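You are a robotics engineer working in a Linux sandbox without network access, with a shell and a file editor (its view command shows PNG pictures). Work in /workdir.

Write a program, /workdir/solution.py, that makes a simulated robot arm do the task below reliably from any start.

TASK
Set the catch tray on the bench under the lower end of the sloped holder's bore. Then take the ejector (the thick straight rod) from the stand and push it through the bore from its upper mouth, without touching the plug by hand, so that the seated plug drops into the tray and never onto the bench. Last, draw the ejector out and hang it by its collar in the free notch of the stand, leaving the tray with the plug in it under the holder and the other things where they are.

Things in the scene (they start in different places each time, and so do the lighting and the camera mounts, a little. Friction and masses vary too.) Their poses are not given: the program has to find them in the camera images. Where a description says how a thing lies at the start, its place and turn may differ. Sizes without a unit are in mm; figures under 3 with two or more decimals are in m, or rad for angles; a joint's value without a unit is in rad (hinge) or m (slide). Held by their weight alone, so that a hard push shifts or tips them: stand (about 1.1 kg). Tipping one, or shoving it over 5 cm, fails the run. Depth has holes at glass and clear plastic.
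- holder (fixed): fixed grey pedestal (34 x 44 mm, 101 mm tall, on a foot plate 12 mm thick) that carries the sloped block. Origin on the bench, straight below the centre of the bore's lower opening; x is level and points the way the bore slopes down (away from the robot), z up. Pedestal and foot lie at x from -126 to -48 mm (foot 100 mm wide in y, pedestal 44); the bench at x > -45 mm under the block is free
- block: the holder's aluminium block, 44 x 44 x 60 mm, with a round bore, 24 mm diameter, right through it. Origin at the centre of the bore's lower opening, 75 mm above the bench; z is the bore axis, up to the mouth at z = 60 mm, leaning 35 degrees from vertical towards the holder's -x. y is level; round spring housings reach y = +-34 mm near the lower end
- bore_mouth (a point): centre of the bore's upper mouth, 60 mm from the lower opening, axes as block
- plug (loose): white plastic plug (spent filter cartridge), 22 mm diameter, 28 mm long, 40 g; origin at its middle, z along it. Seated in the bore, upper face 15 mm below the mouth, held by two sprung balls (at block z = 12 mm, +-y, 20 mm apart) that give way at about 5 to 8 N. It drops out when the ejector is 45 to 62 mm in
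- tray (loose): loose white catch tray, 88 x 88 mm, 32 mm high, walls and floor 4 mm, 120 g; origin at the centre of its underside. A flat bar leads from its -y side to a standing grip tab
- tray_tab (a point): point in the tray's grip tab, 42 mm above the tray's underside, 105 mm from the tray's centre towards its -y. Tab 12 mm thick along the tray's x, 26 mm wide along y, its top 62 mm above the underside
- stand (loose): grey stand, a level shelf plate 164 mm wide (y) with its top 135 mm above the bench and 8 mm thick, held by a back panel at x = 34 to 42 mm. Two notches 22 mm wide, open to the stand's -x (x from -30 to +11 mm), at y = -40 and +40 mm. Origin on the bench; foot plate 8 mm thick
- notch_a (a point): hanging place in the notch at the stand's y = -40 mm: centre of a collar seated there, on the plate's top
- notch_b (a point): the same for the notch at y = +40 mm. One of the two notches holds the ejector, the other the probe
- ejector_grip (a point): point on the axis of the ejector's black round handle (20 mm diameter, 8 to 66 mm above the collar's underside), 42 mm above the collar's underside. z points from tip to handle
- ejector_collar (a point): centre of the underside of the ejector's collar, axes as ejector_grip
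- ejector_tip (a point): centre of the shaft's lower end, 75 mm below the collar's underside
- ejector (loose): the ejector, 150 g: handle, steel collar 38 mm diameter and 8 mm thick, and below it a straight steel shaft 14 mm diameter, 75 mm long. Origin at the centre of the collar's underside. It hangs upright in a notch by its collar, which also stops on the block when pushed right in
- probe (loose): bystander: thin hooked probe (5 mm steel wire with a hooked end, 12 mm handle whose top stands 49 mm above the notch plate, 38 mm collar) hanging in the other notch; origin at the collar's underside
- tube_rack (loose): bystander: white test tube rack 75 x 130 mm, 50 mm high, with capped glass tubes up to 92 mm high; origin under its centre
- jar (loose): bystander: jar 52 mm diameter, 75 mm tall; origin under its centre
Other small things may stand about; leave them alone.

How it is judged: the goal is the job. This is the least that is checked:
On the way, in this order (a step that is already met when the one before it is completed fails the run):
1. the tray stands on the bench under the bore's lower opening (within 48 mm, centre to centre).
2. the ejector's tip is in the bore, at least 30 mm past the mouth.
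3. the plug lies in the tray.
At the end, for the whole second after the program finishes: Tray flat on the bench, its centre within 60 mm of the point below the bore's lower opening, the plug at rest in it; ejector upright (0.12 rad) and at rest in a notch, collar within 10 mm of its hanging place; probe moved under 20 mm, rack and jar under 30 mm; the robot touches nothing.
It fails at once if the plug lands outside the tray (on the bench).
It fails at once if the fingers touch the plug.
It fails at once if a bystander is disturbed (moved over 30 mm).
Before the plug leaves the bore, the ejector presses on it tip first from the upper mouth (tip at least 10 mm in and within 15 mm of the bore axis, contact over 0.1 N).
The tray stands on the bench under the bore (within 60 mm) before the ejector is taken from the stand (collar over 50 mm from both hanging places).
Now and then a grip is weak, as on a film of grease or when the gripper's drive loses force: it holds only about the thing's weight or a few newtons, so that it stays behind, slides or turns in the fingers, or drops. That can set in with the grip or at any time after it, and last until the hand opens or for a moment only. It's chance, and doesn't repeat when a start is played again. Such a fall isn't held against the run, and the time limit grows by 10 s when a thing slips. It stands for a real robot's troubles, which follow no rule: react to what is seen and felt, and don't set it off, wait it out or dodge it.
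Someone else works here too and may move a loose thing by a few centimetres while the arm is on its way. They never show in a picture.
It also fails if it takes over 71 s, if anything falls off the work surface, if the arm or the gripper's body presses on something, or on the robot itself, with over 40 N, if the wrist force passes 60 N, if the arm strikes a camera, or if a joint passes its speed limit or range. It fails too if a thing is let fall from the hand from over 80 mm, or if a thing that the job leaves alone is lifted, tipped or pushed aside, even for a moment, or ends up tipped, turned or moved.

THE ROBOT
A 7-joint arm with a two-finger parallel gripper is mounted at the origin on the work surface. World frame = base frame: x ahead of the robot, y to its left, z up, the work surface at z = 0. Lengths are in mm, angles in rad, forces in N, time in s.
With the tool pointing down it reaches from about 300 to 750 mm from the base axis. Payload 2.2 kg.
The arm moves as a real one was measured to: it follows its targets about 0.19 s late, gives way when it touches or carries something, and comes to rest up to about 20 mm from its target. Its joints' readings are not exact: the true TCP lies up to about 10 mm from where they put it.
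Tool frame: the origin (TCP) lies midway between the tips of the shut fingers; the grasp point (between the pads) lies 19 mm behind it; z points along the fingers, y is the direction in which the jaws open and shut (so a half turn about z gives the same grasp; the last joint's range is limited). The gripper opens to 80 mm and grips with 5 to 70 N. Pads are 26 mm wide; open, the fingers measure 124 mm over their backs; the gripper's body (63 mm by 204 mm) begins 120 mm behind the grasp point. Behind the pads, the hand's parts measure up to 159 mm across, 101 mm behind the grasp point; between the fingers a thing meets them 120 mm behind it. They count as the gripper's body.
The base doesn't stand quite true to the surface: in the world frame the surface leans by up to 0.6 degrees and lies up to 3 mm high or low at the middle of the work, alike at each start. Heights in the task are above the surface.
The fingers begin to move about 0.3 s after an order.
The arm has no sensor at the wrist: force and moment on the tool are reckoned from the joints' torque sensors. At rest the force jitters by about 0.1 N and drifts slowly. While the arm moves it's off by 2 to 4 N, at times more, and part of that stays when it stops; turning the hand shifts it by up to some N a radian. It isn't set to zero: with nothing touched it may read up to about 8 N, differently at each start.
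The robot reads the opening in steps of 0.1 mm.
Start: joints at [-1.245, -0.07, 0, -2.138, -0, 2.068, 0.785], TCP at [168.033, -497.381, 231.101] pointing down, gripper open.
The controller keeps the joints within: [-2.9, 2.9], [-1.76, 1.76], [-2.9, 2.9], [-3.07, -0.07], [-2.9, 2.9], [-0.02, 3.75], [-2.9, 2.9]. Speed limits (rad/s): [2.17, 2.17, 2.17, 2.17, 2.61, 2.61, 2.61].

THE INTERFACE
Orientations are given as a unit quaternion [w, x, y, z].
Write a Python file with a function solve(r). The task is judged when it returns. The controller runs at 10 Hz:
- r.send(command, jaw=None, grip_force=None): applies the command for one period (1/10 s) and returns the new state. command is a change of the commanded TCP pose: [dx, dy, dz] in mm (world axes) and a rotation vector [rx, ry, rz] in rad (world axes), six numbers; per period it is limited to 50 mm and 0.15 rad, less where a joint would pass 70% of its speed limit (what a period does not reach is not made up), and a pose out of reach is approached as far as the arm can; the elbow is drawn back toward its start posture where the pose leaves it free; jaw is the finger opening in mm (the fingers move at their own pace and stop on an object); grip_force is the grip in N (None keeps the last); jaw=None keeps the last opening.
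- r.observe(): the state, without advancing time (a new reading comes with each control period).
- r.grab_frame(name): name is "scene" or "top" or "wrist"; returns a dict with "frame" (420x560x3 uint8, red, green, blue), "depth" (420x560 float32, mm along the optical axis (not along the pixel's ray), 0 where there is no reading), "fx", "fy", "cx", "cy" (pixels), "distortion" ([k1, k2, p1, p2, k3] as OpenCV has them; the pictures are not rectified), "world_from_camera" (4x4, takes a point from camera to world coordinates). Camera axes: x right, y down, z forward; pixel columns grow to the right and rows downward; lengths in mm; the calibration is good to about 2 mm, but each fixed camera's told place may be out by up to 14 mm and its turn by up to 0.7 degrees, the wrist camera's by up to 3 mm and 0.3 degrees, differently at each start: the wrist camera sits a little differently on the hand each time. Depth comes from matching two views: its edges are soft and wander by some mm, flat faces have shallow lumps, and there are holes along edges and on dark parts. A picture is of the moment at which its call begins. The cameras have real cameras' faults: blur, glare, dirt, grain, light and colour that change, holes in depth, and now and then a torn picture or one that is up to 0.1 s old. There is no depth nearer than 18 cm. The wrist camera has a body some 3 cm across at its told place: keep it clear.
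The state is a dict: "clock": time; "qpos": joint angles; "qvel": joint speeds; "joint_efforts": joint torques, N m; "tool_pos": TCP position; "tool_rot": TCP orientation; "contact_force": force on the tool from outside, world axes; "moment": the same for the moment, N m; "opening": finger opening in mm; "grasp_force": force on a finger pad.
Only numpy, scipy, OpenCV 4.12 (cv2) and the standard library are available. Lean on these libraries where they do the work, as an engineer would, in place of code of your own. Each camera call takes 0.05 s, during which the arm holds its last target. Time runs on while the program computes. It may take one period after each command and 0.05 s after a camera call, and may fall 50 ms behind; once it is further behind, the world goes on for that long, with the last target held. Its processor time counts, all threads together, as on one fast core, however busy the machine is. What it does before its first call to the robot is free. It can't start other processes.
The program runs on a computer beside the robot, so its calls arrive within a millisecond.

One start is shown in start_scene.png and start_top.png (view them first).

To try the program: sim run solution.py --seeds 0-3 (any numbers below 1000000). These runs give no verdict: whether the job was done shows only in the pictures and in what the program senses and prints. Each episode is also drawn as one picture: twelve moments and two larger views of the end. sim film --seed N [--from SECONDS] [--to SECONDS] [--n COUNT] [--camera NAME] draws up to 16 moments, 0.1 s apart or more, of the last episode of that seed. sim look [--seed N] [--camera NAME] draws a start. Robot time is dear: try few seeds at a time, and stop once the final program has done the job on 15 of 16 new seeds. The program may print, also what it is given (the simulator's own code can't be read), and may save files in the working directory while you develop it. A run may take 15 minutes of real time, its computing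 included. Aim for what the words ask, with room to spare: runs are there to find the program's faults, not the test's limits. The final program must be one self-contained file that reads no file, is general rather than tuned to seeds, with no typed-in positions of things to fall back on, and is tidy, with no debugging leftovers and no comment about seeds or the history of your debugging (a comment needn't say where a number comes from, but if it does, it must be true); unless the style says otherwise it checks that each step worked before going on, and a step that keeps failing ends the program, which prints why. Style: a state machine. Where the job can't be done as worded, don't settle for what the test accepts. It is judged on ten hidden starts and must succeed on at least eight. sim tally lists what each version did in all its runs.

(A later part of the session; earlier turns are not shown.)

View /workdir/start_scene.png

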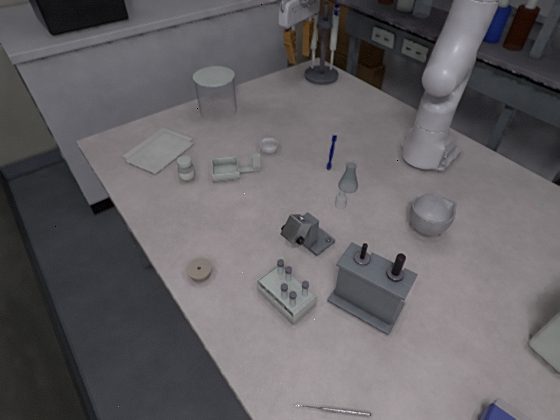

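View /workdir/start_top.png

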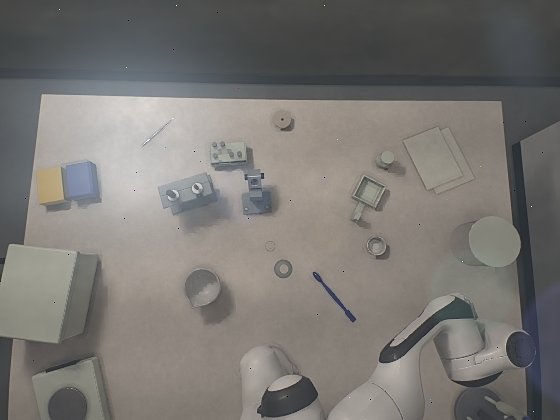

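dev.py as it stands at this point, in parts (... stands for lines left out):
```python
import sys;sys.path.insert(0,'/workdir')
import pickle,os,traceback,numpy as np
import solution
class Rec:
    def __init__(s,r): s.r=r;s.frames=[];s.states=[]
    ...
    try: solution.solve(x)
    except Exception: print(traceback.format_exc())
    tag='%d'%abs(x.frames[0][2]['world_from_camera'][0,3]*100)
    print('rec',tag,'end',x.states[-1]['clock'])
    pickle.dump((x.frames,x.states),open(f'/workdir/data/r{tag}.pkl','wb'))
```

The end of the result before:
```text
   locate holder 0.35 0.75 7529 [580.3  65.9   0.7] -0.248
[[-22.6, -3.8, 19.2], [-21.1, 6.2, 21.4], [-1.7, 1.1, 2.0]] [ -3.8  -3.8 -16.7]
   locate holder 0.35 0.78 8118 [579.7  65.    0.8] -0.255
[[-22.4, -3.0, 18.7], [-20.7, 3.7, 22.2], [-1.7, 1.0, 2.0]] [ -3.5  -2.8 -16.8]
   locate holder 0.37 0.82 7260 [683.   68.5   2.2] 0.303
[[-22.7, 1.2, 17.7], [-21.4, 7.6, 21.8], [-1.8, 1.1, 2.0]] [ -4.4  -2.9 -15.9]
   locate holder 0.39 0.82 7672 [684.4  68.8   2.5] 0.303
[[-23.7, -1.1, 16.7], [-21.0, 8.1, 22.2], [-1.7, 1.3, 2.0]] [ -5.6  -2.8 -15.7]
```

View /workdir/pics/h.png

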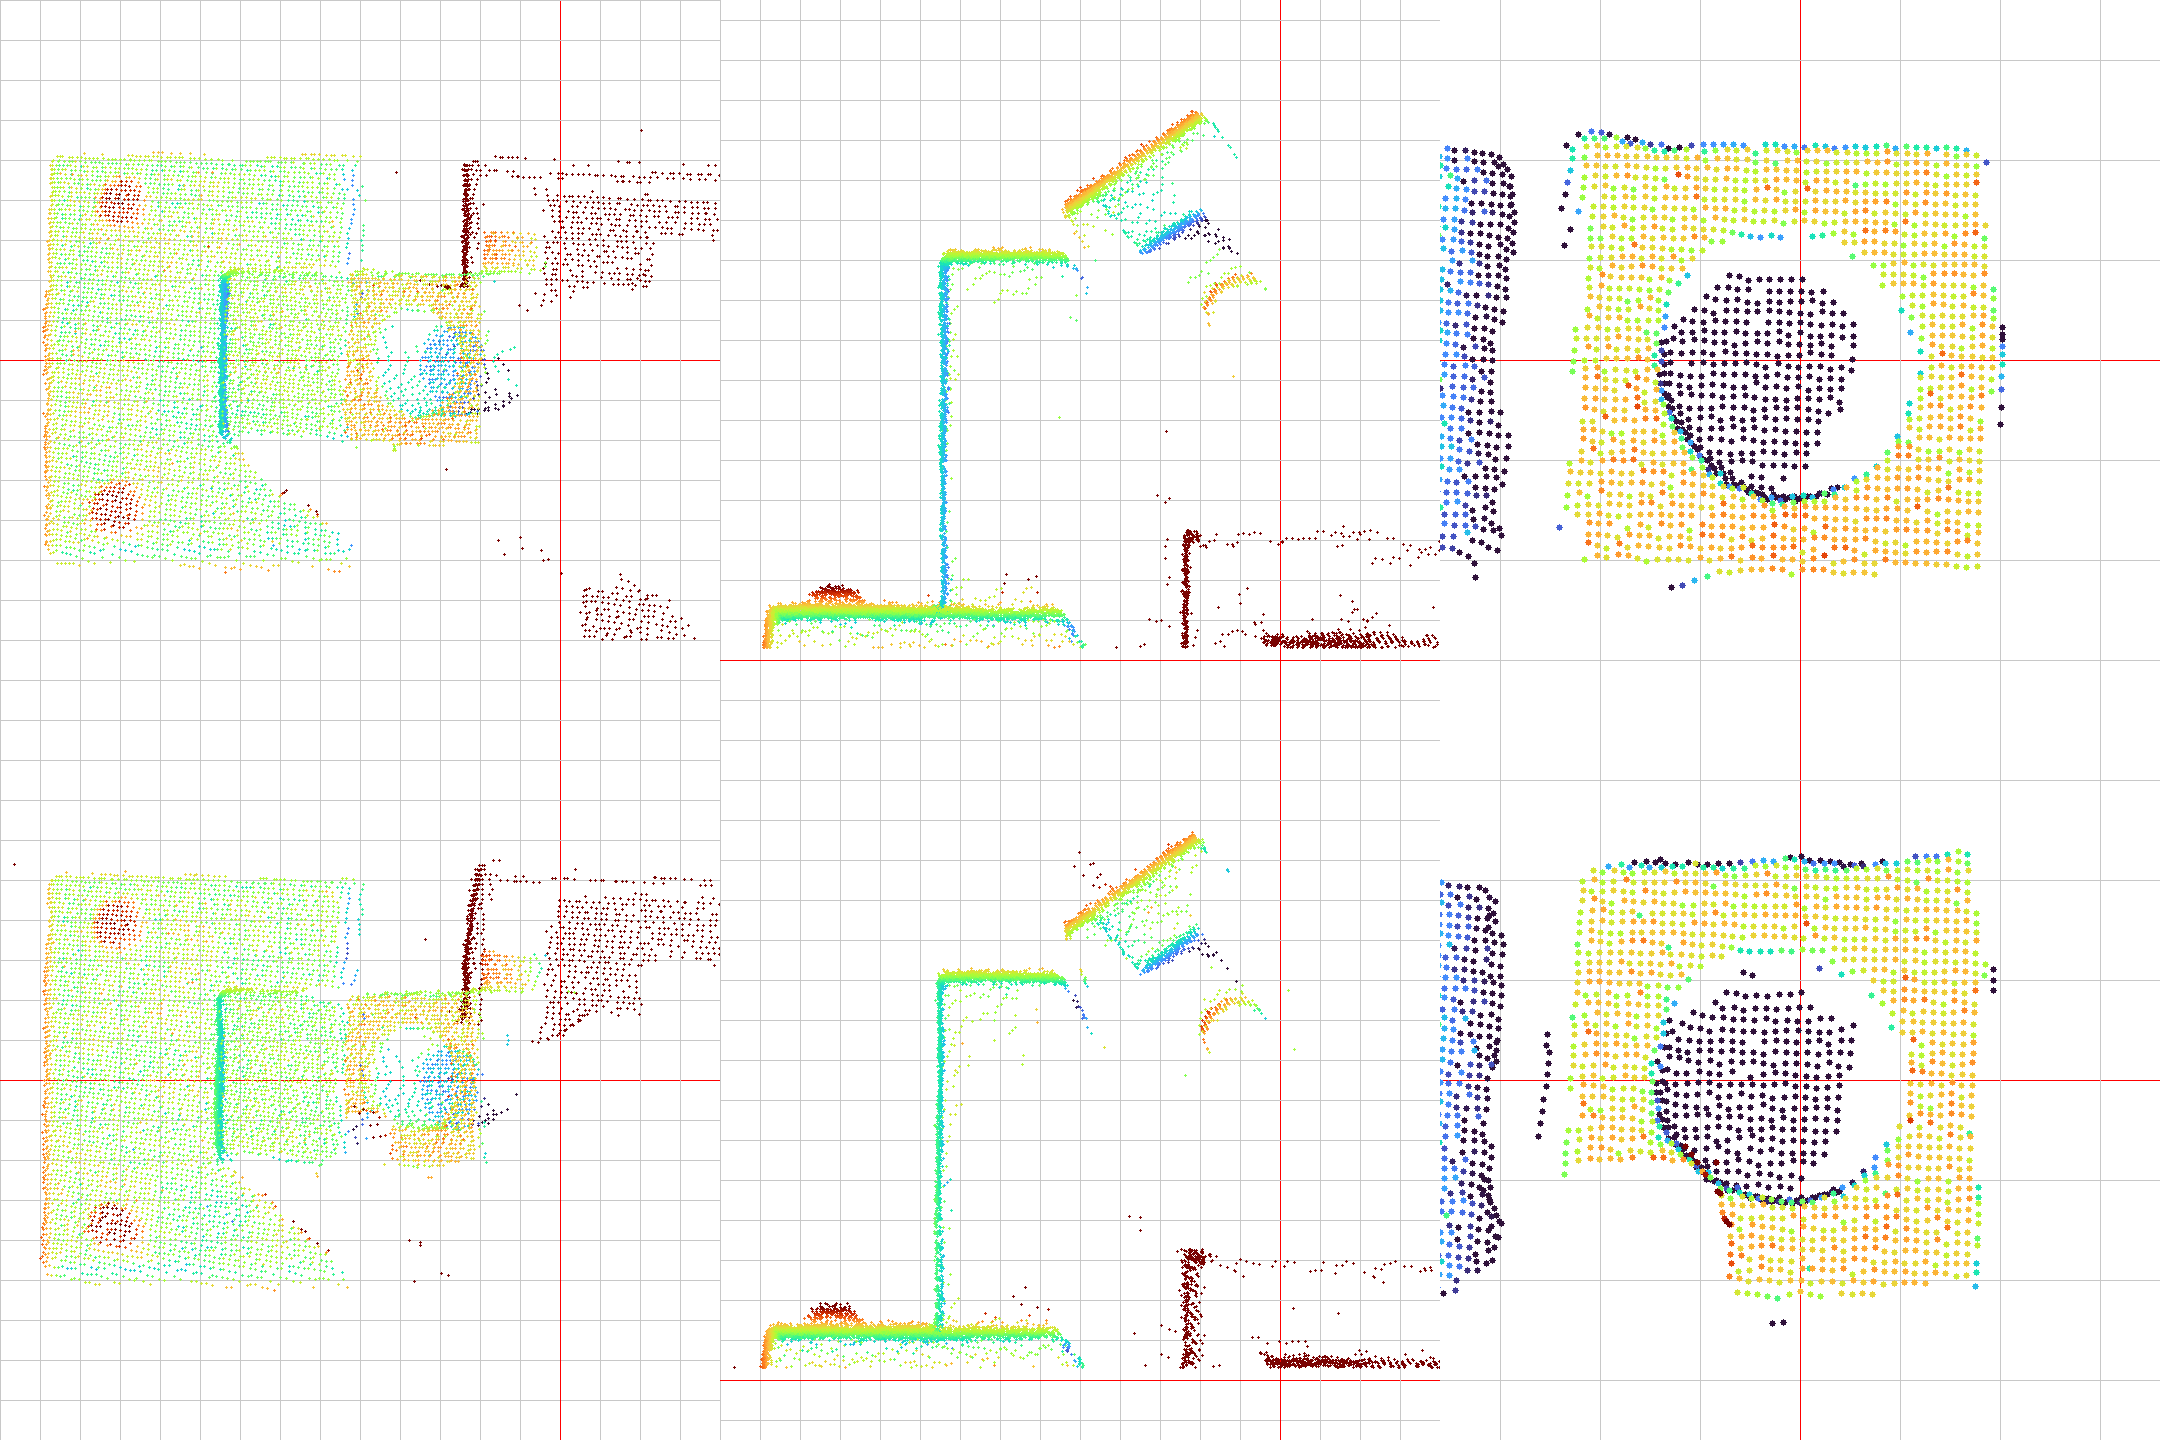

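```bash
cd /workdir; cp solution.py v1.py; cat > solution.py <<'E'
"""Set the catch tray under the holder, push the plug out with the ejector, hang the ejector up again.

The top camera gives rough places. The wrist camera's depth, fitted with shape models, gives exact
ones just before each action, and shows how a thing sits in the hand.
Lengths are in mm, angles in rad, poses are 4x4 matrices.
"""
from itertools import product

import cv2
import numpy as np
from numpy.linalg import inv, norm
from scipy import ndimage
from scipy.optimize import least_squares
from scipy.spatial import cKDTree
from scipy.spatial.transform import Rotation

cv2.setNumThreads(1)


class Failure(Exception):
    """The job cannot go on."""


# ---------------------------------------------------------------- poses

def pose(x=0.0, y=0.0, z=0.0, yaw=0.0, turn=None):
    """Pose from a position and either a yaw or a rotation vector."""
    T = np.eye(4)
    T[:3, :3] = cv2.Rodrigues(np.array([0, 0, yaw] if turn is None else turn, float))[0]
    T[:3, 3] = x, y, z
    return T


def apply(T, points):
    return np.asarray(points) @ T[:3, :3].T + T[:3, 3]


def difference(A, B):
    """Shift and rotation vector, in world axes, that take pose B to pose A."""
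    return np.r_[A[:3, 3] - B[:3, 3], Rotation.from_matrix(A[:3, :3] @ B[:3, :3].T).as_rotvec()]


def moved(T, change):
    """Pose T after a shift and a rotation vector in world axes."""
    out = pose(*(T[:3, 3] + change[:3]), turn=change[3:])
    out[:3, :3] = out[:3, :3] @ T[:3, :3]
    return out


def raised(T, dz):
    return pose(z=dz) @ T


def yaw_of(T):
    return np.arctan2(T[1, 0], T[0, 0])


def wrap(angle):
    return (angle + np.pi) % (2 * np.pi) - np.pi


def gap(A, B):
    return norm(A[:3, 3] - B[:3, 3])


def lean(A, B):
    """Angle between the z axes of two poses."""
    return np.arccos(np.clip(A[:3, 2] @ B[:3, 2], -1, 1))


def aligned(T, y_axis):
    """Pose T turned about its own z axis until its y axis is nearest to the given one."""
    local = y_axis @ T[:3, :3]
    return T @ pose(yaw=np.arctan2(-local[0], local[1]))


DOWN = pose(turn=[np.pi, 0, 0])

# ---------------------------------------------------------------- shapes, as signed distances of points

BLOCK = pose(z=75, turn=[0, -np.radians(35), 0])    # in the holder's frame
MOUTH = BLOCK @ pose(z=60)
TAB_Y = -105
SHELF_Z = 135
NOTCH_Y = (-40, 40)
SHAFT = 75              # from the collar's underside to the tip
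HANDLE_TOP = 66
TIP = np.array([0, 0, -SHAFT])


def box(p, *ranges):
    d = [abs(p[:, i] - (lo + hi) / 2) - (hi - lo) / 2 for i, (lo, hi) in enumerate(ranges)]
    return np.sqrt(sum(np.maximum(v, 0) ** 2 for v in d)) + np.minimum(np.maximum.reduce(d), 0)


def rod(p, radius, z):
    return box(np.c_[np.hypot(p[:, 0], p[:, 1]), p[:, 2]], (-radius, radius), z)


def folded(p):
    return np.c_[p[:, 0], abs(p[:, 1]), p[:, 2]]


def tray_shape(p):
    bowl = np.maximum(box(p, (-44, 44), (-44, 44), (0, 32)), -box(p, (-40, 40), (-40, 40), (4, 60)))
    return np.minimum.reduce([bowl, box(p, (-12, 12), (-118, -44), (0, 6)), box(p, (-6, 6), (-118, -92), (0, 62))])


def tray_footprint(p):
    """The tray seen from above, with the fingers on its tab."""
    return np.minimum(box(p, (-44, 44), (-44, 44)), box(p, (-22, 22), (-118, -44)))


def holder_shape(p):
    b = apply(inv(BLOCK), p)
    block = np.maximum(box(b, (-22, 22), (-22, 22), (0, 60)), -rod(b, 12, (42, 90)))
    housings = rod((b - [0, 0, 12])[:, [0, 2, 1]], 9, (-34, 34))
    return np.minimum.reduce([block, housings, box(p, (-82, -48), (-22, 22), (0, 101)),
                              box(p, (-126, -48), (-50, 50), (0, 12))])


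def stand_shape(p):
    shelf = np.maximum(box(p, (-30, 42), (-82, 82), (127, 135)), -box(folded(p), (-60, 11), (29, 51), (100, 160)))
    return np.minimum.reduce([shelf, box(p, (34, 42), (-82, 82), (0, 135)), box(p, (-40, 64), (-82, 82), (0, 8))])


def ejector_shape(p):
    return np.minimum.reduce([rod(p, 10, (4, HANDLE_TOP)), rod(p, 19, (0, 8)), rod(p, 7, (-SHAFT, 4))])


def probe_shape(p):
    """Room that the probe may take up."""
    return rod(p, 19, (-100, 49))


def hand_shape(p):
    """Fingers (open for an approach), gripper body and wrist camera in the tool frame."""
    f = folded(p)
    return np.minimum.reduce([box(f, (-13, 13), (18, 30), (-30, 0)), box(f, (-13, 13), (18, 46), (-120, -30)),
                              box(p, (-32, 32), (-102, 102), (-260, -120)), box(p, (30, 100), (-25, 45), (-215, -165))])


CELL = 4.0      # of height maps


class Thing:
    """A shape that stands on the bench, and its height map with a rim of free bench."""

    def __init__(self, name, shape, yaws, reach):
        self.name, self.shape, self.yaws = name, shape, yaws
        ticks = np.arange(-reach, reach + 1, CELL / 2)
        x, y = (g.ravel() for g in np.meshgrid(ticks, ticks, indexing="ij"))
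        z = np.full(x.shape, 160.0)
        for _ in range(60):
            z -= np.clip(shape(np.c_[x, y, z]), 0, 8)
        self.heights = np.maximum(z, 0).reshape(len(ticks), -1).astype(np.float32)
        self.outline = cv2.dilate((self.heights > 0).astype(np.float32), np.ones((11, 11)))

    def template(self, yaw, blurred):
        """Height map and weights of the thing turned by yaw."""
        n = len(self.heights) // 2
        turn = cv2.getRotationMatrix2D((n, n), np.degrees(yaw), 1)
        heights, weights = (cv2.warpAffine(a, turn, a.shape) for a in (self.heights, self.outline))
        heights = cv2.GaussianBlur(heights, (0, 0), 1.7) if blurred else cv2.dilate(heights, np.ones((3, 3)))
        return heights[::2, ::2], weights[::2, ::2]


TRAY = Thing("tray", tray_shape, np.arange(-np.pi, np.pi, 0.13), 136)
HOLDER = Thing("holder", holder_shape, np.arange(-1.2, 1.21, 0.12), 152)
STAND = Thing("stand", stand_shape, np.arange(-1.2, 1.21, 0.12), 120)

# ---------------------------------------------------------------- seeing

WORK_AREA = ((200, 860), (-540, 560))
UPRIGHT = (0, 1, 2, 5)      # freedoms of a fit: shifts along x, y, z, then turns about them
ROUND = (0, 1, 2, 3, 4)
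PINCHED = (0, 1, 2, 4)
RAYS = {}


def pixel_rays(frame):
    """For each pixel, its point at depth 1 in the camera's frame."""
    key = (frame["fx"], frame["cx"])
    if key not in RAYS:
        size = frame["depth"].shape
        K = np.array([[frame["fx"], 0, frame["cx"]], [0, frame["fy"], frame["cy"]], [0, 0, 1]])
        pixels = np.ascontiguousarray(np.indices(size, np.float32)[::-1].reshape(2, -1).T[:, None])
        flat = cv2.undistortPoints(pixels, K, frame["distortion"])[:, 0]
        RAYS[key] = np.c_[flat, np.ones(len(flat), np.float32)].reshape(*size, 3)
    return RAYS[key]


def around(points, T, reach):
    return np.flatnonzero(np.abs(points - T[:3, 3]).max(1) < reach)


def without(points, shape, T, margin):
    """The points that do not belong to a shape at pose T."""
    near = around(points, T, 170)
    return np.delete(points, near[shape(apply(inv(T), points[near])) < margin], 0)


def thinned(points, cell=5.0):
    """One point from each occupied cube of a grid."""
    keys = np.floor(points / cell).astype(np.int64) @ [1, 1 << 12, 1 << 24]
    return points[np.unique(keys, return_index=True)[1]]


def fit(shape, points, T, freedoms, scales=(4.0, 1.2)):
    """Fit a shape to the points near it: pose, share of those points that are on it, and their number."""
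    def changed(values):
        v = np.zeros(6)
        v[list(freedoms)] = values
        return pose(*v[:3], turn=v[3:] / 60)

    points = points[around(points, T, 170)]
    for scale in scales:
        local = apply(inv(T), points)
        local = local[shape(local) < 3 * scale + 1]
        count = len(local)
        if count < 30:
            return T, 0.0, count
        local = local[::1 + count // 2000]
        result = least_squares(lambda v: np.r_[shape(apply(inv(changed(v)), local)), 0.05 * v],
                               np.zeros(len(freedoms)), loss="cauchy", f_scale=scale, max_nfev=10, ftol=1e-4)
        T = T @ changed(result.x)
    return T, np.mean(abs(result.fun[:len(local)]) < 2), count


def best_guess(shape, points, guesses):
    """Of several poses, the one that explains the most points."""
    points = points[::1 + len(points) // 500]
    return max(guesses, key=lambda T: np.exp(-(shape(apply(inv(T), points)) / 3) ** 2).sum())


class View:
    """One depth picture as world points, with the bench plane found in it."""

    def __init__(self, frame, tool=None):
        """A wrist picture comes with the tool pose; the fingers and smeared edges are left out of it."""
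        self.frame, depth = frame, frame["depth"]
        valid = depth > 0
        if tool is not None:
            kernel = np.ones((3, 3))
            valid &= cv2.dilate(depth, kernel) - cv2.erode(np.where(valid, depth, np.float32(1e4)), kernel) < 16
        self.points = apply(frame["world_from_camera"], pixel_rays(frame)[valid] * depth[valid, None])
        if tool is not None:
            x, y, z = apply(inv(tool), self.points).T
            self.points = self.points[~((z < 6) & (abs(x) < 18) & (abs(y) > 5) & (abs(y) < 80))]
        self.plane = self._bench_plane()

    def _bench_plane(self):
        p = self.points[::23]
        p = p[(box(p, *WORK_AREA) < 0) & (abs(p[:, 2]) < 45)]
        if len(p) < 100:
            return np.zeros(3)
        A = np.c_[p[:, :2], np.ones(len(p))]
        plane = np.array([0, 0, np.median(p[:, 2])])
        for band in (15, 8, 4, 3):
            near = abs(p[:, 2] - A @ plane) < band
            plane = np.linalg.lstsq(A[near], p[near, 2], rcond=None)[0]
        return plane

    def heights(self, points):
        return points[:, 2] - points[:, :2] @ self.plane[:2] - self.plane[2]

    def above(self, height):
        return self.points[self.heights(self.points) > height]

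    def drop(self, shape, T, margin):
        self.points = without(self.points, shape, T, margin)

    def on_bench(self, x, y, yaw):
        return pose(x, y, self.plane @ [x, y, 1], turn=[self.plane[1], -self.plane[0], 0]) @ pose(yaw=yaw)

    def glass(self):
        """Points on the bench behind the larger holes in the depth."""
        holes = cv2.erode((self.frame["depth"] <= 0).astype(np.uint8), np.ones((2, 2)))
        holes = cv2.morphologyEx(holes, cv2.MORPH_OPEN, np.ones((2, 2))) > 0
        camera = self.frame["world_from_camera"]
        rays = pixel_rays(self.frame)[holes] @ camera[:3, :3].T
        return camera[:3, 3] - rays * camera[2, 3] / rays[:, 2:]

    def search(self, thing, area, yaws, blurred=False, border=0):
        """Best match of the thing's height map: its pose, and a mismatch (0 perfect, 1 bare bench)."""
        corner, far = np.array(area).T
        size = ((far - corner) / CELL).astype(int)
        cells = np.floor((self.points[:, :2] - corner) / CELL).astype(int)
        inside = (cells >= 0).all(1) & (cells < size).all(1)
        grid = np.full(size, -np.inf, np.float32)
        np.maximum.at(grid, tuple(cells[inside].T), self.heights(self.points[inside]).astype(np.float32))
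        trust = np.where(np.isfinite(grid), np.float32(1), np.float32(0.8))
        grid = np.clip(grid, 0, 140)
        best = (np.inf,)
        for yaw in yaws:
            h, w = thing.template(yaw, blurred)
            cost = sum(cv2.filter2D(a, -1, k, borderType=cv2.BORDER_REPLICATE) for a, k in
                       ((grid ** 2, w), (grid, -2 * h * w), (trust, h * h * w))) / (h * h * w).sum()
            cost = cost[border:size[0] - border, border:size[1] - border]
            cell = np.unravel_index(cost.argmin(), cost.shape)
            best = min(best, (cost[cell], *(corner + (np.array(cell) + border + 0.5) * CELL), yaw))
        return self.on_bench(*best[1:]), best[0]

    def locate(self, thing, guess):
        """Exact pose of a thing that stands within 80 mm of the guess, or None."""
        area = [(c - 200, c + 200) for c in guess[:2, 3]]
        rough, mismatch = self.search(thing, area, yaw_of(guess) + np.arange(-0.6, 0.61, 0.12), border=30)
        T, share, count = fit(thing.shape, self.above(3), rough, UPRIGHT)
        print('   locate', thing.name, round(float(mismatch), 2), round(share, 2), count, T[:3, 3].round(1), round(yaw_of(T), 3))  # DBG
        return T if mismatch < 0.72 and share > 0.8 and count > 800 else None


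def rod_guesses(points):
    """Possible ejector poses along the long axis of each of the larger clusters of points."""
    points = thinned(points, 2.0)
    if len(points) < 60:
        return
    cells = ((points[:, :2] - points[:, :2].min(0)) / 8).astype(int)
    grid = np.zeros(cells.max(0) + 1, bool)
    grid[tuple(cells.T)] = True
    labels = ndimage.label(grid, np.ones((3, 3)))[0][tuple(cells.T)]
    sizes = np.bincount(labels)
    for label in np.argsort(-sizes)[:3]:
        if sizes[label] > 60:
            cluster = points[labels == label]
            centre = cluster.mean(0)
            axis = np.linalg.svd(cluster - centre, full_matrices=False)[2][0]
            turns = [Rotation.align_vectors([sign * axis], [[0, 0, 1]])[0].as_rotvec() for sign in (1, -1)]
            yield best_guess(ejector_shape, cluster, [pose(*(centre - [0, 0, 8]), turn=turn) @ pose(z=z)
                                                      for turn in turns for z in range(-48, 49, 4)])


# ---------------------------------------------------------------- the arm

LINKS = ((0, 333, 0), (0, 0, -1), (0, 316, 1), (82.5, 0, 1), (-82.5, 384, -1), (0, 0, 1), (88, 0, 1))
FLANGE = pose(z=312.3, yaw=-np.pi / 4)
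JOINT_RANGE = np.array([[-2.9, -1.76, -2.9, -3.07, -2.9, -0.02, -2.9], [2.9, 1.76, 2.9, -0.07, 2.9, 3.75, 2.9]])
# A rough model of the arm's springiness (N m/rad, N/m) and joint friction (N m).
JOINT_STIFFNESS = np.diag([40, 30, 50, 25, 35, 25, 10])
TOOL_STIFFNESS = np.diag([300e-6] * 3 + [12] * 3)
JOINT_FRICTION = np.array([1, 0.8, 0.9, 0.8, 0.9, 0.7, 0.35])


def kinematics(q):
    """Tool pose and Jacobian for the joint angles q."""
    T, axes, origins = np.eye(4), [], []
    for (a, d, st), angle in zip(LINKS, q):
        c, s, ct = np.cos(angle), np.sin(angle), 1 - abs(st)
        T = T @ [[c, -s, 0, a], [s * ct, c * ct, -st, -d * st], [s * st, c * st, ct, d * ct], [0, 0, 0, 1]]
        axes.append(T[:3, 2])
        origins.append(T[:3, 3])
    T = T @ FLANGE
    return T, np.vstack([np.cross(axes, T[:3, 3] - np.array(origins)).T, np.transpose(axes)])


def wrist_angle(T):
    """About where the last joint stands when the tool is at pose T."""
    twist = np.arctan2(T[1, 0] + T[0, 1], T[0, 0] - T[1, 1])
    return wrap(np.pi / 4 + np.arctan2(T[1, 3], T[0, 3]) - twist)


def heading(T):
    """The tool's yaw, unwrapped to what the last joint's range allows."""
    return np.pi / 4 + np.arctan2(T[1, 3], T[0, 3]) - wrist_angle(T)


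def reachable(T, margin=0.12):
    """Whether the arm reaches tool pose T with its elbow about upright and its joints within range."""
    weights = np.repeat([1 / 300, 1], 3)
    q = np.array([np.arctan2(T[1, 3], T[0, 3]), 0, 0, -2.1, 0, 2.1, wrist_angle(T)])
    for _ in range(12):
        now, J = kinematics(q)
        error = difference(T, now) * weights
        step = np.linalg.lstsq(np.vstack([J * weights[:, None], 0.03 * np.eye(7)[2]]),
                               np.r_[error, -0.03 * q[2]], rcond=None)[0]
        q += step / max(1, np.abs(step).max() / 0.5)
        if norm(error) < 1e-3:
            return bool(np.all((q > JOINT_RANGE[0] + margin) & (q < JOINT_RANGE[1] - margin)))
    return False


def between(A, B, u):
    """Tool pose at share u of the way from A to B, turning the way the last joint can."""
    spin = heading(B) - heading(A)
    rest = difference(pose(yaw=-spin) @ B, A)[3:]
    T = pose(yaw=spin * u) @ moved(A, np.r_[0, 0, 0, rest * u])
    T[:3, 3] = A[:3, 3] + u * (B[:3, 3] - A[:3, 3])
    return T


def ease(u):
    u = np.clip(u, 0, 1)
    return u * u * (3 - 2 * u)


def duration(A, B, speed):
    """Periods that an eased move takes at a top speed in mm/s."""
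    angle = np.hypot(heading(B) - heading(A), lean(A, B))
    return int(np.ceil(max(3, 15 * gap(A, B) / speed, 1.5 * angle / 0.135)))


class Dropped(Exception):
    """The fingers have closed on nothing."""


class Arm:
    """Follows reference poses; friction feed-forward and a PI loop on the measured pose keep it on them."""

    def __init__(self, robot):
        self.robot = robot
        self._read(robot.observe())
        self.command = self.tool
        self.trail = [self.tool] * 5
        self.integral = np.zeros(6)
        self.sliding = np.zeros(7)      # the way each joint moved last, from -1 to 1
        self.jaw = self.grip = None
        self.holding = False

    def _read(self, state):
        self.state = state
        w, x, y, z = state["tool_rot"]
        self.tool = pose(*state["tool_pos"], turn=Rotation.from_quat([x, y, z, w]).as_rotvec())
        self.force = np.array(state["contact_force"])
        self.opening = state["opening"]

    @property
    def reference(self):
        return self.trail[-1]

    def step(self, reference, gain=0.3):
        J = kinematics(self.state["qpos"])[1]
        to_joints = np.linalg.pinv(J)
        self.sliding = np.clip(self.sliding + to_joints @ difference(reference, self.reference) / 0.008, -1, 1)
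        friction = J @ np.linalg.solve(JOINT_STIFFNESS + J.T @ TOOL_STIFFNESS @ J, self.sliding * JOINT_FRICTION)
        self.trail = self.trail[1:] + [reference]
        # The arm runs late, so it is compared with older references, and less so the faster it moves.
        error = sum(w * difference(T, self.tool) for w, T in zip((0.2, 0.6, 0.2), self.trail))
        error /= 1 + (np.abs(to_joints @ difference(reference, self.trail[0])).max() / 0.15) ** 2
        self.integral = self.integral + error * np.repeat([gain, min(gain, 0.2)], 3)
        change = difference(moved(reference, self.integral + 0.5 * error + friction), self.command)
        change /= max(1, norm(change[:3]) / 48, norm(change[3:]) / 0.145, np.abs(to_joints @ change).max() / 0.14)
        self.command = moved(self.command, change)
        self._read(self.robot.send(change, jaw=self.jaw, grip_force=self.grip))
        if self.holding and self.opening < 3:
            self.holding = False
            raise Dropped

    def wait(self, periods):
        for _ in range(periods):
            self.step(self.reference, gain=0)

    def follow(self, path, max_force=25.0):
        """Go through the poses of a path. At a collision, stop pressing and return False."""
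        force, integral = self.force, self.integral
        for T in path:
            self.step(T)
            if norm(self.force - force) > max_force:
                print('   collision', (self.force - force).round(1))  # DBG
                self.trail, self.integral = [self.tool] * 5, integral
                self.wait(3)
                return False
        return True

    def move(self, *goals, speed=380.0, max_force=25.0):
        """Move along straight lines, rounding the corners between them."""
        corners = [self.reference, *goals]
        lengths = np.array([duration(A, B, speed) for A, B in zip(corners, goals)])
        overlaps = np.minimum(3, np.minimum(lengths[:-1], lengths[1:]) // 2)
        starts = np.r_[0, np.cumsum(lengths[:-1] - overlaps)]

        def at(period):
            T = corners[0]
            for goal, u in zip(goals, ease((period - starts) / lengths)):
                T = goal if u == 1 else between(T, goal, u) if u > 0 else T
            return T

        return self.follow((at(k + 1) for k in range(starts[-1] + lengths[-1])), max_force)

    def travel(self, *goals, speed=380.0):
        """Move through what should be free space."""
        if not self.move(*goals, speed=speed):
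            raise Failure("the arm ran into something")

    def settle(self, tolerance, point=(0, 0, 0), periods=14):
        """Hold until a point fixed to the tool is still and on its reference."""
        pace = np.inf
        for _ in range(periods):
            before = apply(self.tool, point)
            self.step(self.reference, gain=0.7 if pace < 0.3 else 0.25)
            pace = norm(apply(self.tool, point) - before)
            if pace < 0.8 and norm(apply(self.tool, point) - apply(self.reference, point)) < tolerance:
                break
        print('   settle', _ + 1, (apply(self.tool, point) - apply(self.reference, point)).round(1))  # DBG

    def halt(self):
        """Come to rest, so that a late picture still matches the pose."""
        for _ in range(10):
            before = self.tool
            self.wait(1)
            change = difference(self.tool, before)
            if norm(change[:3]) + 200 * norm(change[3:]) < 0.9:
                return

    def set_jaw(self, opening, grip=None):
        """Move the fingers and wait until they have stopped."""
        self.jaw, self.grip, self.holding = opening, grip, False
        self.wait(4)
        for _ in range(15):
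            before = self.opening
            self.wait(1)
            if abs(self.opening - before) < 0.3:
                return

    def close_on(self, thickness):
        """Grip; True if something of about that thickness is firmly between the pads."""
        self.set_jaw(0, GRIP_FORCE)
        for _ in range(3):
            if self.state["grasp_force"] < GRIP_FORCE / 2:
                self.wait(1)
        print('   closed', self.opening, round(self.state['grasp_force'], 1))  # DBG
        self.holding = thickness - 7.5 < self.opening < thickness + 4 and self.state["grasp_force"] > GRIP_FORCE / 2
        return self.holding

    def view(self):
        self.halt()
        return View(self.robot.grab_frame("wrist"), self.tool)


# ---------------------------------------------------------------- planning

GRIP_FORCE = 60
APPROACH_OPENING = 46
CATCH_X = 18            # the tray's centre lies this far down-slope of the bore's lower opening
TRAY_GRIP_Z = 24        # TCP above the tray's underside
SLIDE_LIFT = 14         # the tray's height while it slides under the block
EJECTOR_GRIP_Z = 19     # TCP above the collar's underside
PUSH_DEPTH = 69
PLUG_OUT_DEPTH = 64
CLEAR_Z = 215           # above everything in the work area


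def tray_clearance(obstacles, poses):
    return min(tray_footprint(apply(inv(T), obstacles)).min(initial=99) for T in poses)


def plan_tray_place(holder, obstacles):
    """Where to set the tray, and a place beside the block to slide it in from, clear of the obstacles."""
    obstacles = obstacles[around(obstacles, holder, 280)]
    options = []
    for back, aside, yaw, slant in product((0, 5, 10), (0, 8, 16), (0, -0.2, 0.2, -0.4, 0.4), (0, -15)):
        cost = back / 2 + aside / 3 + abs(yaw) * 12 + abs(slant) / 10
        options.append((cost, holder @ pose(CATCH_X - back, -aside, 0, yaw), holder @ pose(CATCH_X - back + slant, -100, 0, yaw)))
    best = (np.inf,)
    for cost, place, dock in sorted(options, key=lambda option: option[0]):
        if cost >= best[0]:
            break
        room = tray_clearance(obstacles, [place, (place + dock) / 2, dock])
        total = cost + 2 * max(0, 14 - room)
        if total < best[0]:
            best = (total, room, place, dock)
    print('   place', round(best[0], 1), round(best[1], 1), (inv(holder) @ best[2])[:2, 3].round(), round(yaw_of(inv(holder) @ best[2]), 2))  # DBG
    if best[1] < 3:
        raise Failure("there is no room for the tray under the holder")
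    return best[2:]


def plan_carry(start, end, grasp, obstacles):
    """The lowest of some curved ways for the tray: its pose as a function of progress, and the lift it needs."""
    spin = heading(end @ grasp) - heading(start @ grasp)
    tilt = difference(pose(yaw=-spin) @ end, start)[3:]

    def way(bow):
        def at(u):
            T = pose(yaw=spin * u) @ moved(start, np.r_[0, 0, 0, tilt * u])
            T[:3, 3] = start[:3, 3] + u * (end - start)[:3, 3] + np.sin(np.pi * u) * np.r_[bow, 0]
            return T
        return at

    obstacles = obstacles[around(obstacles, (start + end) / 2, gap(start, end) / 2 + 230)]
    best = (np.inf,)
    for bow in sorted(product((0, -45, 45, -90, 90), repeat=2), key=norm):
        if 0.25 * norm(bow) + 25 >= best[0]:
            break
        poses = [way(bow)(u) for u in np.linspace(0, 1, 15)]
        tops = [p[tray_footprint(p) < 14, 2].max(initial=0) for p in (apply(inv(T), obstacles) for T in poses)]
        lift = 25 + max(tops)
        cost = lift + 0.25 * norm(bow) + 5 * max(0, max(norm((T @ grasp)[:2, 3]) for T in poses) - 770)
        if cost < best[0]:
            best = (cost, way(bow), lift)
    print('   carry', round(best[0]), round(best[2]), round(spin, 2))  # DBG
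    return best[1:]


def plan_ejector_grasp(ejector, surroundings):
    """A tool pose on the handle that the arm reaches with the hand clear, as nearly in line with it as can be."""
    surroundings = thinned(without(surroundings[around(surroundings, ejector, 260)], ejector_shape, ejector, 6), 7.0)
    standing = ejector[2, 2] > 0.6
    # The jaws open level across a lying ejector, and in the plane of its lean where it sits in the bore.
    level = np.cross([0, 0, 1], ejector[:3, 2])
    if ejector[2, 2] < 0.95:
        ejector = aligned(ejector, level) @ pose(yaw=np.pi / 2 if standing else 0)
    for slant, spin in product((0, -0.65, 0.65, -0.9, 0.9, -1.2, 1.2), (0, np.pi, 1.57, -1.57, 0.6, -0.6)):
        grip_z = EJECTOR_GRIP_Z if slant == 0 else 38
        tool = ejector @ pose(z=grip_z, yaw=spin) @ pose(turn=[0, slant, 0]) @ DOWN @ pose(z=0 if slant == 0 else 10)
        if lean(tool, DOWN) > 0.85 or (not standing and abs(tool[2, 1]) > 0.2):
            continue
        approach = [tool @ pose(z=-back) for back in (0, 30, 60)]
        if all(hand_shape(apply(inv(T), surroundings)).min(initial=99) > 2 for T in approach) and reachable(tool):
            print('   grasp', slant, spin)  # DBG
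            return tool
    raise Failure("the ejector lies where the hand cannot reach it")


# ---------------------------------------------------------------- the job

class Job:
    """Each state is a method that does one step, checks it and returns the next state."""

    def __init__(self, robot):
        self.robot = robot
        self.arm = Arm(robot)
        self.view = None                            # the latest wrist picture
        self.tray = self.holder = self.stand = self.ejector = None
        self.notch = None                           # the ejector's hanging place in the stand's frame
        self.clutter = self.glass = None            # points of the other things, as the top camera saw them
        self.nearby = None                          # the same around the holder, from the wrist camera
        self.tab_grasp = None                       # the tool's pose in the tray's frame
        self.held = None                            # the ejector's pose in the tool frame
        self.tray_placed = self.plug_out = False

    def run(self):
        state, visits = self.survey, {}
        while state:
            visits[state] = visits.get(state, 0) + 1
            if visits[state] > 5:
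                raise Failure(f"step '{state.__name__}' keeps failing")
            print(f"{self.arm.state['clock']:5.1f} s  {state.__name__}")
            try:
                state = state()
            except Dropped:
                state = self.release_tray if self.held is None else self.find_ejector

    # -------- looking

    def look(self):
        self.view = self.arm.view()

    def in_view(self, thing, guess):
        """A thing's pose in the latest picture, or None."""
        if self.held is not None:
            self.view.drop(ejector_shape, self.arm.tool @ self.held, 8)
        if thing is TRAY:
            self.view.drop(holder_shape, self.holder, 10)
        return self.view.locate(thing, guess)

    def locate(self, thing, guess):
        """A thing's pose in the latest picture or, failing that, in a new one."""
        for _ in range(3):
            found = self.in_view(thing, guess)
            if found is not None:
                return found
            self.look()
        raise Failure(f"the {thing.name} is not where it was expected")

    def measure_held(self, freedoms=PINCHED):
        """Update how the ejector sits in the hand from the latest picture; False if it is not made out."""
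        points = self.view.above(10)
        points = without(without(points, holder_shape, self.holder, 4), stand_shape, self.stand, 5)
        points = apply(inv(self.arm.tool), points)
        points = points[box(points, (-110, 130), (-26, 26), (-20, 150)) < 0]
        pads = pose(z=-15)
        turns = np.arange(-0.48, 0.5, 0.08) if 4 in freedoms else [0]
        guesses = [pads @ pose(turn=[0, turn, 0]) @ inv(pads) @ self.held @ pose(z=-slide)
                   for turn in turns for slide in range(-15, 45, 5)]
        T, share, count = fit(ejector_shape, points, best_guess(ejector_shape, points, guesses), freedoms)
        print('   held', apply(self.held, TIP).round(1), '->', T[:3, 3].round(1), apply(T, TIP).round(1), round(share, 2), count, self.arm.opening)  # DBG
        if share < 0.8 or count < 150:
            return False
        self.held = T
        return True

    def check_held(self):
        for _ in range(3):
            self.look()
            if self.measure_held():
                return
        print("the ejector is hard to make out in the hand; going by its last pose")

    def tray_is_level_in_hand(self):
        self.look()
        p = apply(self.tab_grasp @ inv(self.arm.tool), self.view.points)
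        floor = p[box(p, (-30, 30), (-32, 32)) < 0, 2]
        print('   floor', len(floor), np.median(floor).round(1) if len(floor) else None)  # DBG
        return len(floor) < 20 or abs(np.median(floor) - 4) < 9

    def tray_offset(self):
        """How far the tray stands from its best place under the bore."""
        return norm((inv(self.holder) @ self.tray)[:2, 3] - [CATCH_X, 0])

    def other_things(self, points):
        for shape, T in ((tray_shape, self.tray), (holder_shape, self.holder)):
            points = without(points, shape, T, 14)
        return thinned(points, 7.0)

    def overhead(self, T):
        """Tool pose T raised, if need be, until the fingers and what they hold clear everything."""
        lowest = T[2, 3] if self.held is None else apply(T @ self.held, TIP)[2]
        return raised(T, max(0, CLEAR_Z - lowest))

    # -------- states: finding things

    def survey(self):
        view = View(self.robot.grab_frame("top"))
        found = [view.search(thing, WORK_AREA, thing.yaws, blurred=True) for thing in (TRAY, HOLDER, STAND)]
        print('  ', [(T[:2, 3].round().tolist(), round(float(yaw_of(T)), 2), round(float(c), 2)) for T, c in found])  # DBG
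        if max(mismatch for _, mismatch in found) > 0.58:
            return self.survey
        self.tray, self.holder, self.stand = (T for T, _ in found)
        points = view.above(12)
        points = points[(box(points, *WORK_AREA) < 0) & (points[:, 2] < 260)]
        self.clutter = self.other_things(without(points, stand_shape, self.stand, 16))
        self.clutter[:, 2] = view.heights(self.clutter)
        glass = view.glass()
        self.glass = thinned(glass[box(glass, *WORK_AREA) < 0], 7.0) + [0, 0, 100]
        return self.find_holder

    def find_holder(self):
        self.arm.travel(self.holder @ pose(-15, -50, CLEAR_Z + 10, 0.5) @ DOWN, speed=460)
        self.look()
        rough, self.holder = self.holder, self.locate(HOLDER, self.holder)
        shift = pose(*(self.holder - rough)[:2, 3])     # the top camera's error
        self.tray, self.stand = shift @ self.tray, shift @ self.stand
        self.clutter, self.glass = apply(shift, self.clutter), apply(shift, self.glass)
        self.nearby = self.view.above(8)
        return self.grasp_tray

    def next_step(self):
        if not self.tray_placed:
            return self.grasp_tray
        return self.check_result if self.plug_out else self.find_notch

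    # -------- states: the tray

    def grasp_tray(self):
        arm = self.arm
        arm.jaw = 80
        # The wrist camera goes on the tray's side of the tab unless that takes a long turn of the hand.
        def effort(grasp):
            start, end = wrist_angle(self.tray @ grasp), wrist_angle(self.holder @ grasp)
            return abs(end - start) + 9 * (max(abs(start), abs(end)) > 2.55) + 1.5 * (grasp[1, 0] < 0)

        grasp = min((pose(0, TAB_Y, TRAY_GRIP_Z, yaw) @ DOWN for yaw in (np.pi / 2, -np.pi / 2)), key=effort)
        aimed = self.tray @ grasp
        if gap(arm.reference, aimed) > 130:
            arm.travel(raised(aimed, 150), raised(aimed, 75))
        else:
            arm.travel(raised(aimed, 75))
        self.look()
        before, self.tray = self.tray, self.locate(TRAY, self.tray)
        if self.nearby is not None and not self.plug_out:
            self.nearby = without(self.nearby, tray_shape, before, 14)
        if gap(self.tray @ grasp, aimed) > 30:
            return self.grasp_tray
        goal = self.tray @ grasp
        arm.jaw = APPROACH_OPENING
        if arm.move(raised(goal, 55), goal, speed=170, max_force=12):
            arm.settle(2.0)
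            if arm.close_on(12):
                self.tab_grasp = inv(self.tray) @ arm.tool
                self.tab_grasp[0, 3] = 0    # closing centres the tab between the pads
                return self.carry_tray
        arm.set_jaw(APPROACH_OPENING)
        return self.grasp_tray

    def carry_tray(self):
        arm, grasp = self.arm, self.tab_grasp
        start = arm.tool @ inv(grasp)
        nearby = self.other_things(self.nearby)
        place, dock = plan_tray_place(self.holder, nearby)
        if gap(start, place) > 70 or abs(wrap(yaw_of(start) - yaw_of(place))) > 0.6:
            block = thinned(self.nearby[around(self.nearby, self.holder, 140)], 7.0)
            block = block[holder_shape(apply(inv(self.holder), block)) < 3]
            seen = self.other_things(self.view.above(8))
            others = without(np.vstack([self.clutter, self.glass]), tray_shape, start, 14)
            way, lift = plan_carry(start, dock, grasp, np.vstack([nearby, block, seen, others]))
            arm.travel(raised(arm.reference, lift), speed=200)
            if not self.tray_is_level_in_hand():
                return self.release_tray
            periods = sum(duration(way(u) @ grasp, way(u + 0.5) @ grasp, 330) for u in (0, 0.5))
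            arm.follow(raised(way(ease((k + 1) / periods)) @ grasp, lift) for k in range(periods))
            via = dock
        else:
            via = start
        if not arm.move(raised(via @ grasp, SLIDE_LIFT), speed=200, max_force=12) or not self.tray_is_level_in_hand():
            return self.release_tray
        arm.move(raised(place @ grasp, SLIDE_LIFT), speed=170, max_force=12)
        return self.release_tray

    def release_tray(self):
        """Set the tray down where it is, let go, and see whether it stands under the bore."""
        arm = self.arm
        arm.holding = False
        arm.halt()
        T = arm.reference @ inv(self.tab_grasp)
        self.tray = self.view.on_bench(*T[:2, 3], yaw_of(T))
        if arm.opening > 3:
            arm.move(raised(arm.reference, self.tray[2, 3] - T[2, 3]), speed=70, max_force=9)
        arm.set_jaw(APPROACH_OPENING)
        arm.jaw = 80
        if self.tray_offset() > 40:
            arm.travel(raised(self.tray @ self.tab_grasp, 75))
            return self.grasp_tray
        above = self.tray @ pose(0, 40, 170) @ self.tab_grasp
        arm.travel(raised(arm.reference, 130), above)
        self.look()
        self.tray = self.locate(TRAY, self.tray)
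        print('   tray in holder', (inv(self.holder) @ self.tray)[:3, 3].round(1))  # DBG
        self.tray_placed = self.tray_catches()
        return self.next_step()

    def tray_catches(self):
        x, y = (inv(self.holder) @ self.tray)[:2, 3]
        return 3 < x < 29 and abs(y) < 20

    # -------- states: the ejector

    def find_notch(self):
        """Look down on the stand; the ejector is the taller of the two things that hang in it."""
        self.arm.jaw = 80
        self.arm.travel(self.overhead(self.arm.reference), self.stand @ pose(-15, 0, 250) @ DOWN)
        self.look()
        self.stand = self.locate(STAND, self.stand)
        p = apply(inv(self.stand), self.view.above(SHELF_Z))
        tops = [np.sum(rod(p - [0, y, SHELF_Z], 18, (56, HANDLE_TOP + 6)) < 0) for y in NOTCH_Y]
        print('   tops', tops)  # DBG
        if max(tops) < 25:
            return self.find_notch
        self.notch = pose(0, NOTCH_Y[np.argmax(tops)], SHELF_Z)
        self.ejector = self.stand @ self.notch
        return self.grasp_ejector

    def loose_points(self):
        """The points of the latest picture that are not bench, holder, stand, probe or tray."""
        points = self.view.above(6)
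        probe = self.stand @ pose(0, -self.notch[1, 3], SHELF_Z)
        for shape, T, margin in ((holder_shape, self.holder, 5), (stand_shape, self.stand, 4),
                                 (probe_shape, probe, 4), (tray_shape, self.tray, 5)):
            points = without(points, shape, T, margin)
        return points

    def spot_ejector(self):
        """The ejector's pose in the latest picture, be it in its notch, in the bore or fallen; or None."""
        found = self.in_view(STAND, self.stand) if gap(self.arm.tool, self.stand) < 380 else None
        if found is not None:
            self.stand = found
        points = self.loose_points()
        places = [self.stand @ self.notch]
        bore = self.holder @ MOUTH
        places.append(best_guess(ejector_shape, points[around(points, bore, 130)],
                                 [bore @ pose(z=z) for z in range(0, SHAFT - 10, 4)]))
        for guess in places:
            T, share, count = fit(ejector_shape, points, guess, ROUND)
            print('   spot', T[:3, 3].round(1), T[:3, 2].round(2), round(share, 2), count)  # DBG
            if share > 0.8 and count > 250:
                return T
        new = points[cKDTree(self.clutter[:, :2]).query(points[:, :2], distance_upper_bound=12)[0] > 12]
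        for guess in rod_guesses(new[box(new, *WORK_AREA) < 0]):
            T, share, count = fit(ejector_shape, points, guess, ROUND, scales=(6.0, 3.0, 1.2))
            print('   spot lying', T[:3, 3].round(1), T[:3, 2].round(2), round(share, 2), count)  # DBG
            if share > 0.85 and count > 400:
                return T
        return None

    def find_ejector(self):
        """The ejector has left the hand: look for it here, then over the bench around stand and holder."""
        arm = self.arm
        self.held = None
        arm.jaw = 80
        arm.halt()
        here = arm.reference @ pose(z=-70)
        middle = (self.holder[:2, 3] + self.stand[:2, 3]) / 2
        places = [here[:2, 3], middle + [40, 0], middle - [110, 0], self.holder[:2, 3] - [30, 130]]
        for T in [here] + [pose(x, y, 290, np.arctan2(y, x)) @ DOWN for x, y in places]:
            arm.travel(T)
            self.look()
            self.ejector = self.spot_ejector()
            if self.ejector is not None:
                return self.check_result if self.plug_out and self.is_hung() else self.grasp_ejector
        raise Failure("the ejector is nowhere to be seen")

    def is_hung(self):
        place = self.stand @ self.notch
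        return gap(self.ejector, place) < 6.5 and lean(self.ejector, place) < 0.09

    def grasp_ejector(self):
        arm = self.arm
        arm.jaw = 80
        aimed = plan_ejector_grasp(self.ejector, self.view.points)
        hover = aimed @ pose(z=-68)
        if norm(difference(hover, arm.reference)[:2]) > 70 or abs(heading(hover) - heading(arm.reference)) > 0.6:
            arm.travel(self.overhead(arm.reference), self.overhead(hover @ pose(z=-20)), hover)
        else:
            arm.travel(hover)
        self.look()
        before, self.ejector = self.ejector, self.spot_ejector()
        if self.ejector is None:
            return self.find_ejector
        if lean(self.ejector, self.stand) < 0.1:    # a hanging ejector is as upright as the stand
            self.ejector[:3, :3] = self.stand[:3, :3]
        self.ejector = aligned(self.ejector, before[:3, 1])
        if gap(self.ejector, before) > 12 or lean(self.ejector, before) > 0.2:
            return self.grasp_ejector
        goal = self.ejector @ inv(before) @ aimed
        arm.jaw = APPROACH_OPENING
        arm.wait(1)
        if arm.move(goal, speed=130, max_force=11):
            arm.settle(1.8)
            if arm.close_on(20):
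                self.held = aligned(inv(arm.tool) @ self.ejector, np.array([0, -1, 0]))
                return self.lift_ejector
        arm.set_jaw(APPROACH_OPENING)
        return self.grasp_ejector

    def lift_ejector(self):
        """Draw the ejector out along its axis, or lift it straight up if it lay, and see how it is held."""
        arm = self.arm
        if self.ejector[2, 2] > 0.6:
            arm.move(moved(arm.reference, np.r_[self.ejector[:3, 2] * (SHAFT + 22), 0, 0, 0]), speed=170, max_force=15)
        else:
            arm.move(raised(arm.reference, 40), speed=150, max_force=15)
        self.check_held()
        return self.push_plug if self.tray_placed and not self.plug_out else self.hang_ejector

    def holding_at(self, frame, heights, spins):
        """The first turn about the frame's z axis with which the arm can hold the ejector at all these heights."""
        def tool(spin, z=0):
            return frame @ pose(z=z, yaw=spin) @ inv(self.held)

        if lean(self.held, DOWN) > 0.45:    # held aslant: keep the hand upright and turn it little
            spins = sorted(np.arange(-np.pi, np.pi, 0.35), key=lambda spin: 2 * lean(tool(spin), DOWN) +
                           0.4 * abs(heading(tool(spin)) - heading(self.arm.reference)))
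        for spin in spins:
            if abs(wrist_angle(tool(spin))) < 2.6 and all(reachable(tool(spin, z)) for z in heights):
                print('   spin', round(spin, 2))  # DBG
                return spin
        raise Failure("the arm cannot bring the ejector there as it is held")

    def push_plug(self):
        arm = self.arm
        # With the jaws in the plane of the bore's lean, the pads bear the ejector's weight.
        spin = self.holding_at(self.holder @ MOUTH, (0, SHAFT + 55), (1.57, -1.57, 0.8, -0.8, 0))

        def tip_at(depth):
            return self.holder @ MOUTH @ pose(z=SHAFT - depth, yaw=spin) @ inv(self.held)

        def tip_depth():
            return -apply(inv(self.holder @ MOUTH) @ arm.tool @ self.held, TIP)[2]

        lookout = tip_at(-55) @ pose(x=-15)
        if gap(arm.reference, lookout) < 70 and lean(arm.reference, lookout) < 0.3:
            arm.travel(lookout)
        else:
            arm.travel(self.overhead(arm.reference), self.overhead(lookout), lookout)
        self.check_held()
        self.holder = self.locate(HOLDER, self.holder)
        tray = self.in_view(TRAY, self.tray)
        if tray is not None:
            self.tray = tray
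            print('   tray in holder', (inv(self.holder) @ self.tray)[:3, 3].round(1))  # DBG
            self.tray_placed = self.tray_catches()
            if not self.tray_placed:
                return self.hang_ejector

        arm.travel(tip_at(-7), speed=150)
        arm.settle(1.2, apply(self.held, TIP))
        free = arm.move(tip_at(PUSH_DEPTH), speed=50, max_force=20)
        for _ in range(3):      # the ejector may slide back in the fingers instead of moving the plug
            if tip_depth() < 10:
                break
            self.look()
            self.measure_held(freedoms=(2,))
            print('   depth', round(tip_depth(), 1), free)  # DBG
            self.plug_out = tip_depth() > PLUG_OUT_DEPTH
            if self.plug_out or not free:
                break
            free = arm.move(tip_at(PUSH_DEPTH + 1), speed=40, max_force=20)
        arm.move(tip_at(-25), speed=160)
        return self.hang_ejector if self.plug_out else self.push_plug

    def hang_ejector(self):
        arm = self.arm
        spin = self.holding_at(self.stand @ self.notch, (0, SHAFT + 80), (0, 0.8, -0.8, 1.57, -1.57))

        def collar_at(z, x=-1):
            return self.stand @ self.notch @ pose(x, 0, z, spin) @ inv(self.held)

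        arm.travel(self.overhead(arm.reference), collar_at(CLEAR_Z - SHELF_Z + SHAFT, x=-20))
        self.check_held()
        for _ in range(3):
            self.stand = self.locate(STAND, self.stand)
            aimed = collar_at(SHAFT + 14)
            arm.travel(aimed, speed=200)
            self.check_held()
            self.stand = self.locate(STAND, self.stand)
            if gap(collar_at(SHAFT + 14), aimed) < 12:
                break
        arm.travel(collar_at(SHAFT + 7), speed=100)
        arm.settle(1.2, apply(self.held, TIP))
        arm.move(collar_at(0.5), speed=95, max_force=9)
        if gap(arm.tool, collar_at(0)) > 30:    # the tip has met the shelf
            return self.hang_ejector
        arm.settle(2.0, self.held[:3, 3], periods=5)
        arm.set_jaw(APPROACH_OPENING)
        self.held = None
        arm.travel(arm.reference @ pose(z=-30), speed=200)
        return self.check_hung

    def check_hung(self):
        arm = self.arm
        arm.jaw = 80
        arm.travel(arm.reference @ pose(z=-60))
        self.look()
        self.ejector = self.spot_ejector()
        if self.ejector is None:
            return self.find_ejector
        print('   hung', (inv(self.stand @ self.notch) @ self.ejector)[:3, 3].round(1), round(lean(self.stand, self.ejector), 3))  # DBG
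        return self.next_step() if self.is_hung() else self.grasp_ejector

    # -------- states: the end

    def plug_in_tray(self):
        p = apply(inv(self.tray), self.view.points)
        count = np.sum(box(p, (-35, 35), (-35, 35), (14, 36)) < 0)
        print('   plug', count)  # DBG
        return count > 60

    def check_result(self):
        """See that the tray still stands under the holder with the plug in it."""
        arm = self.arm
        tray = self.in_view(TRAY, self.tray) if gap(arm.tool, self.tray) < 400 else None
        if tray is not None:
            self.tray = tray
        if tray is None or not self.plug_in_tray():
            arm.travel(self.overhead(arm.reference), self.holder @ pose(10, 60, CLEAR_Z + 10) @ DOWN)
            self.look()
            self.tray = self.locate(TRAY, self.tray)
            if not self.plug_in_tray():
                print("the plug was pushed out but is not in sight; the block hides part of the tray")
        print('   tray in holder', (inv(self.holder) @ self.tray)[:3, 3].round(1))  # DBG
        if norm((inv(self.holder) @ self.tray)[:2, 3]) > 48:
            self.tray_placed = False
            return self.grasp_tray
        return None


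def solve(r):
    try:
        Job(r).run()
        print("done")
    except Failure as failure:
        print(f"giving up: {failure}")
E
sed -i "s/    print('rec'/    g=[(round(s['clock'],1),round(s['grasp_force'])) for a,s,b in zip(x.states,x.states[1:],x.states[2:]) if s['grasp_force']<50 and a['grasp_force']>55 and s['opening']<a['opening']+6 and b['opening']<25];print('dips',g)\n    print('rec'/" dev.py
sed -i 's/^import solution/import solution;np.set_printoptions(suppress=True)/' dev.py
sim run dev.py --seeds 2-3
```

```text
seed 2: ran (10.13 s, 0.78 s of it while the program computed)
  peaks (forces smoothed over 0.04 s; joint_speed as a share of its limit): {'wrist_N': 2.37, 'joint_speed': 0.38}; upsets: ['tray was moved 19 mm at 4.9 s']
  printed:
      0.0 s  survey
       [([554.0, -290.0], 2.19, 0.49), ([606.0, 58.0], -0.24, 0.14), ([558.0, 266.0], 0.12, 0.24)]
      0.0 s  find_holder
       locate holder 0.11 0.94 6239 [603.6  46.7  -0.5] -0.238
      3.5 s  grasp_tray
       locate tray 0.25 0.99 10497 [ 565.2 -317.5    2.5] 2.284
       settle 14 [ 0.8 -1.8 -0.8]
       closed 9.792 60.0
      8.8 s  carry_tray
       place 95.5 -33.0 [18. -0.] -0.0
    giving up: there is no room for the tray under the holder
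    dips []
    rec 32091 end 8.8333
seed 3: ran (10.92 s, 0.77 s of it while the program computed)
  peaks (forces smoothed over 0.04 s; joint_speed as a share of its limit): {'wrist_N': 2.38, 'joint_speed': 0.55}; upsets: ['tray was moved 25 mm at 1.7 s']
  printed:
      0.0 s  survey
       [([426.0, -210.0], 1.02, 0.33), ([602.0, 38.0], 0.12, 0.12), ([562.0, 378.0], 0.24, 0.26)]
      0.0 s  find_holder
       locate holder 0.1 0.95 6533 [606.3  39.5   1.7] 0.077
      3.5 s  grasp_tray
       locate tray 0.35 0.99 14671 [ 410.4 -192.2    0.8] 1.091
       settle 11 [ 1.2 -0.5  0.8]
       closed 9.894 60.0
      9.6 s  carry_tray
       place 97.9 -35.0 [18. -0.] -0.0
    giving up: there is no room for the tray under the holder
    dips []
    rec 33407 end 9.6167
seed 2 drawn, picture: /workdir/pics/film_20_2.png
seed 3 drawn, picture: /workdir/pics/film_20_3.png
2 run
```

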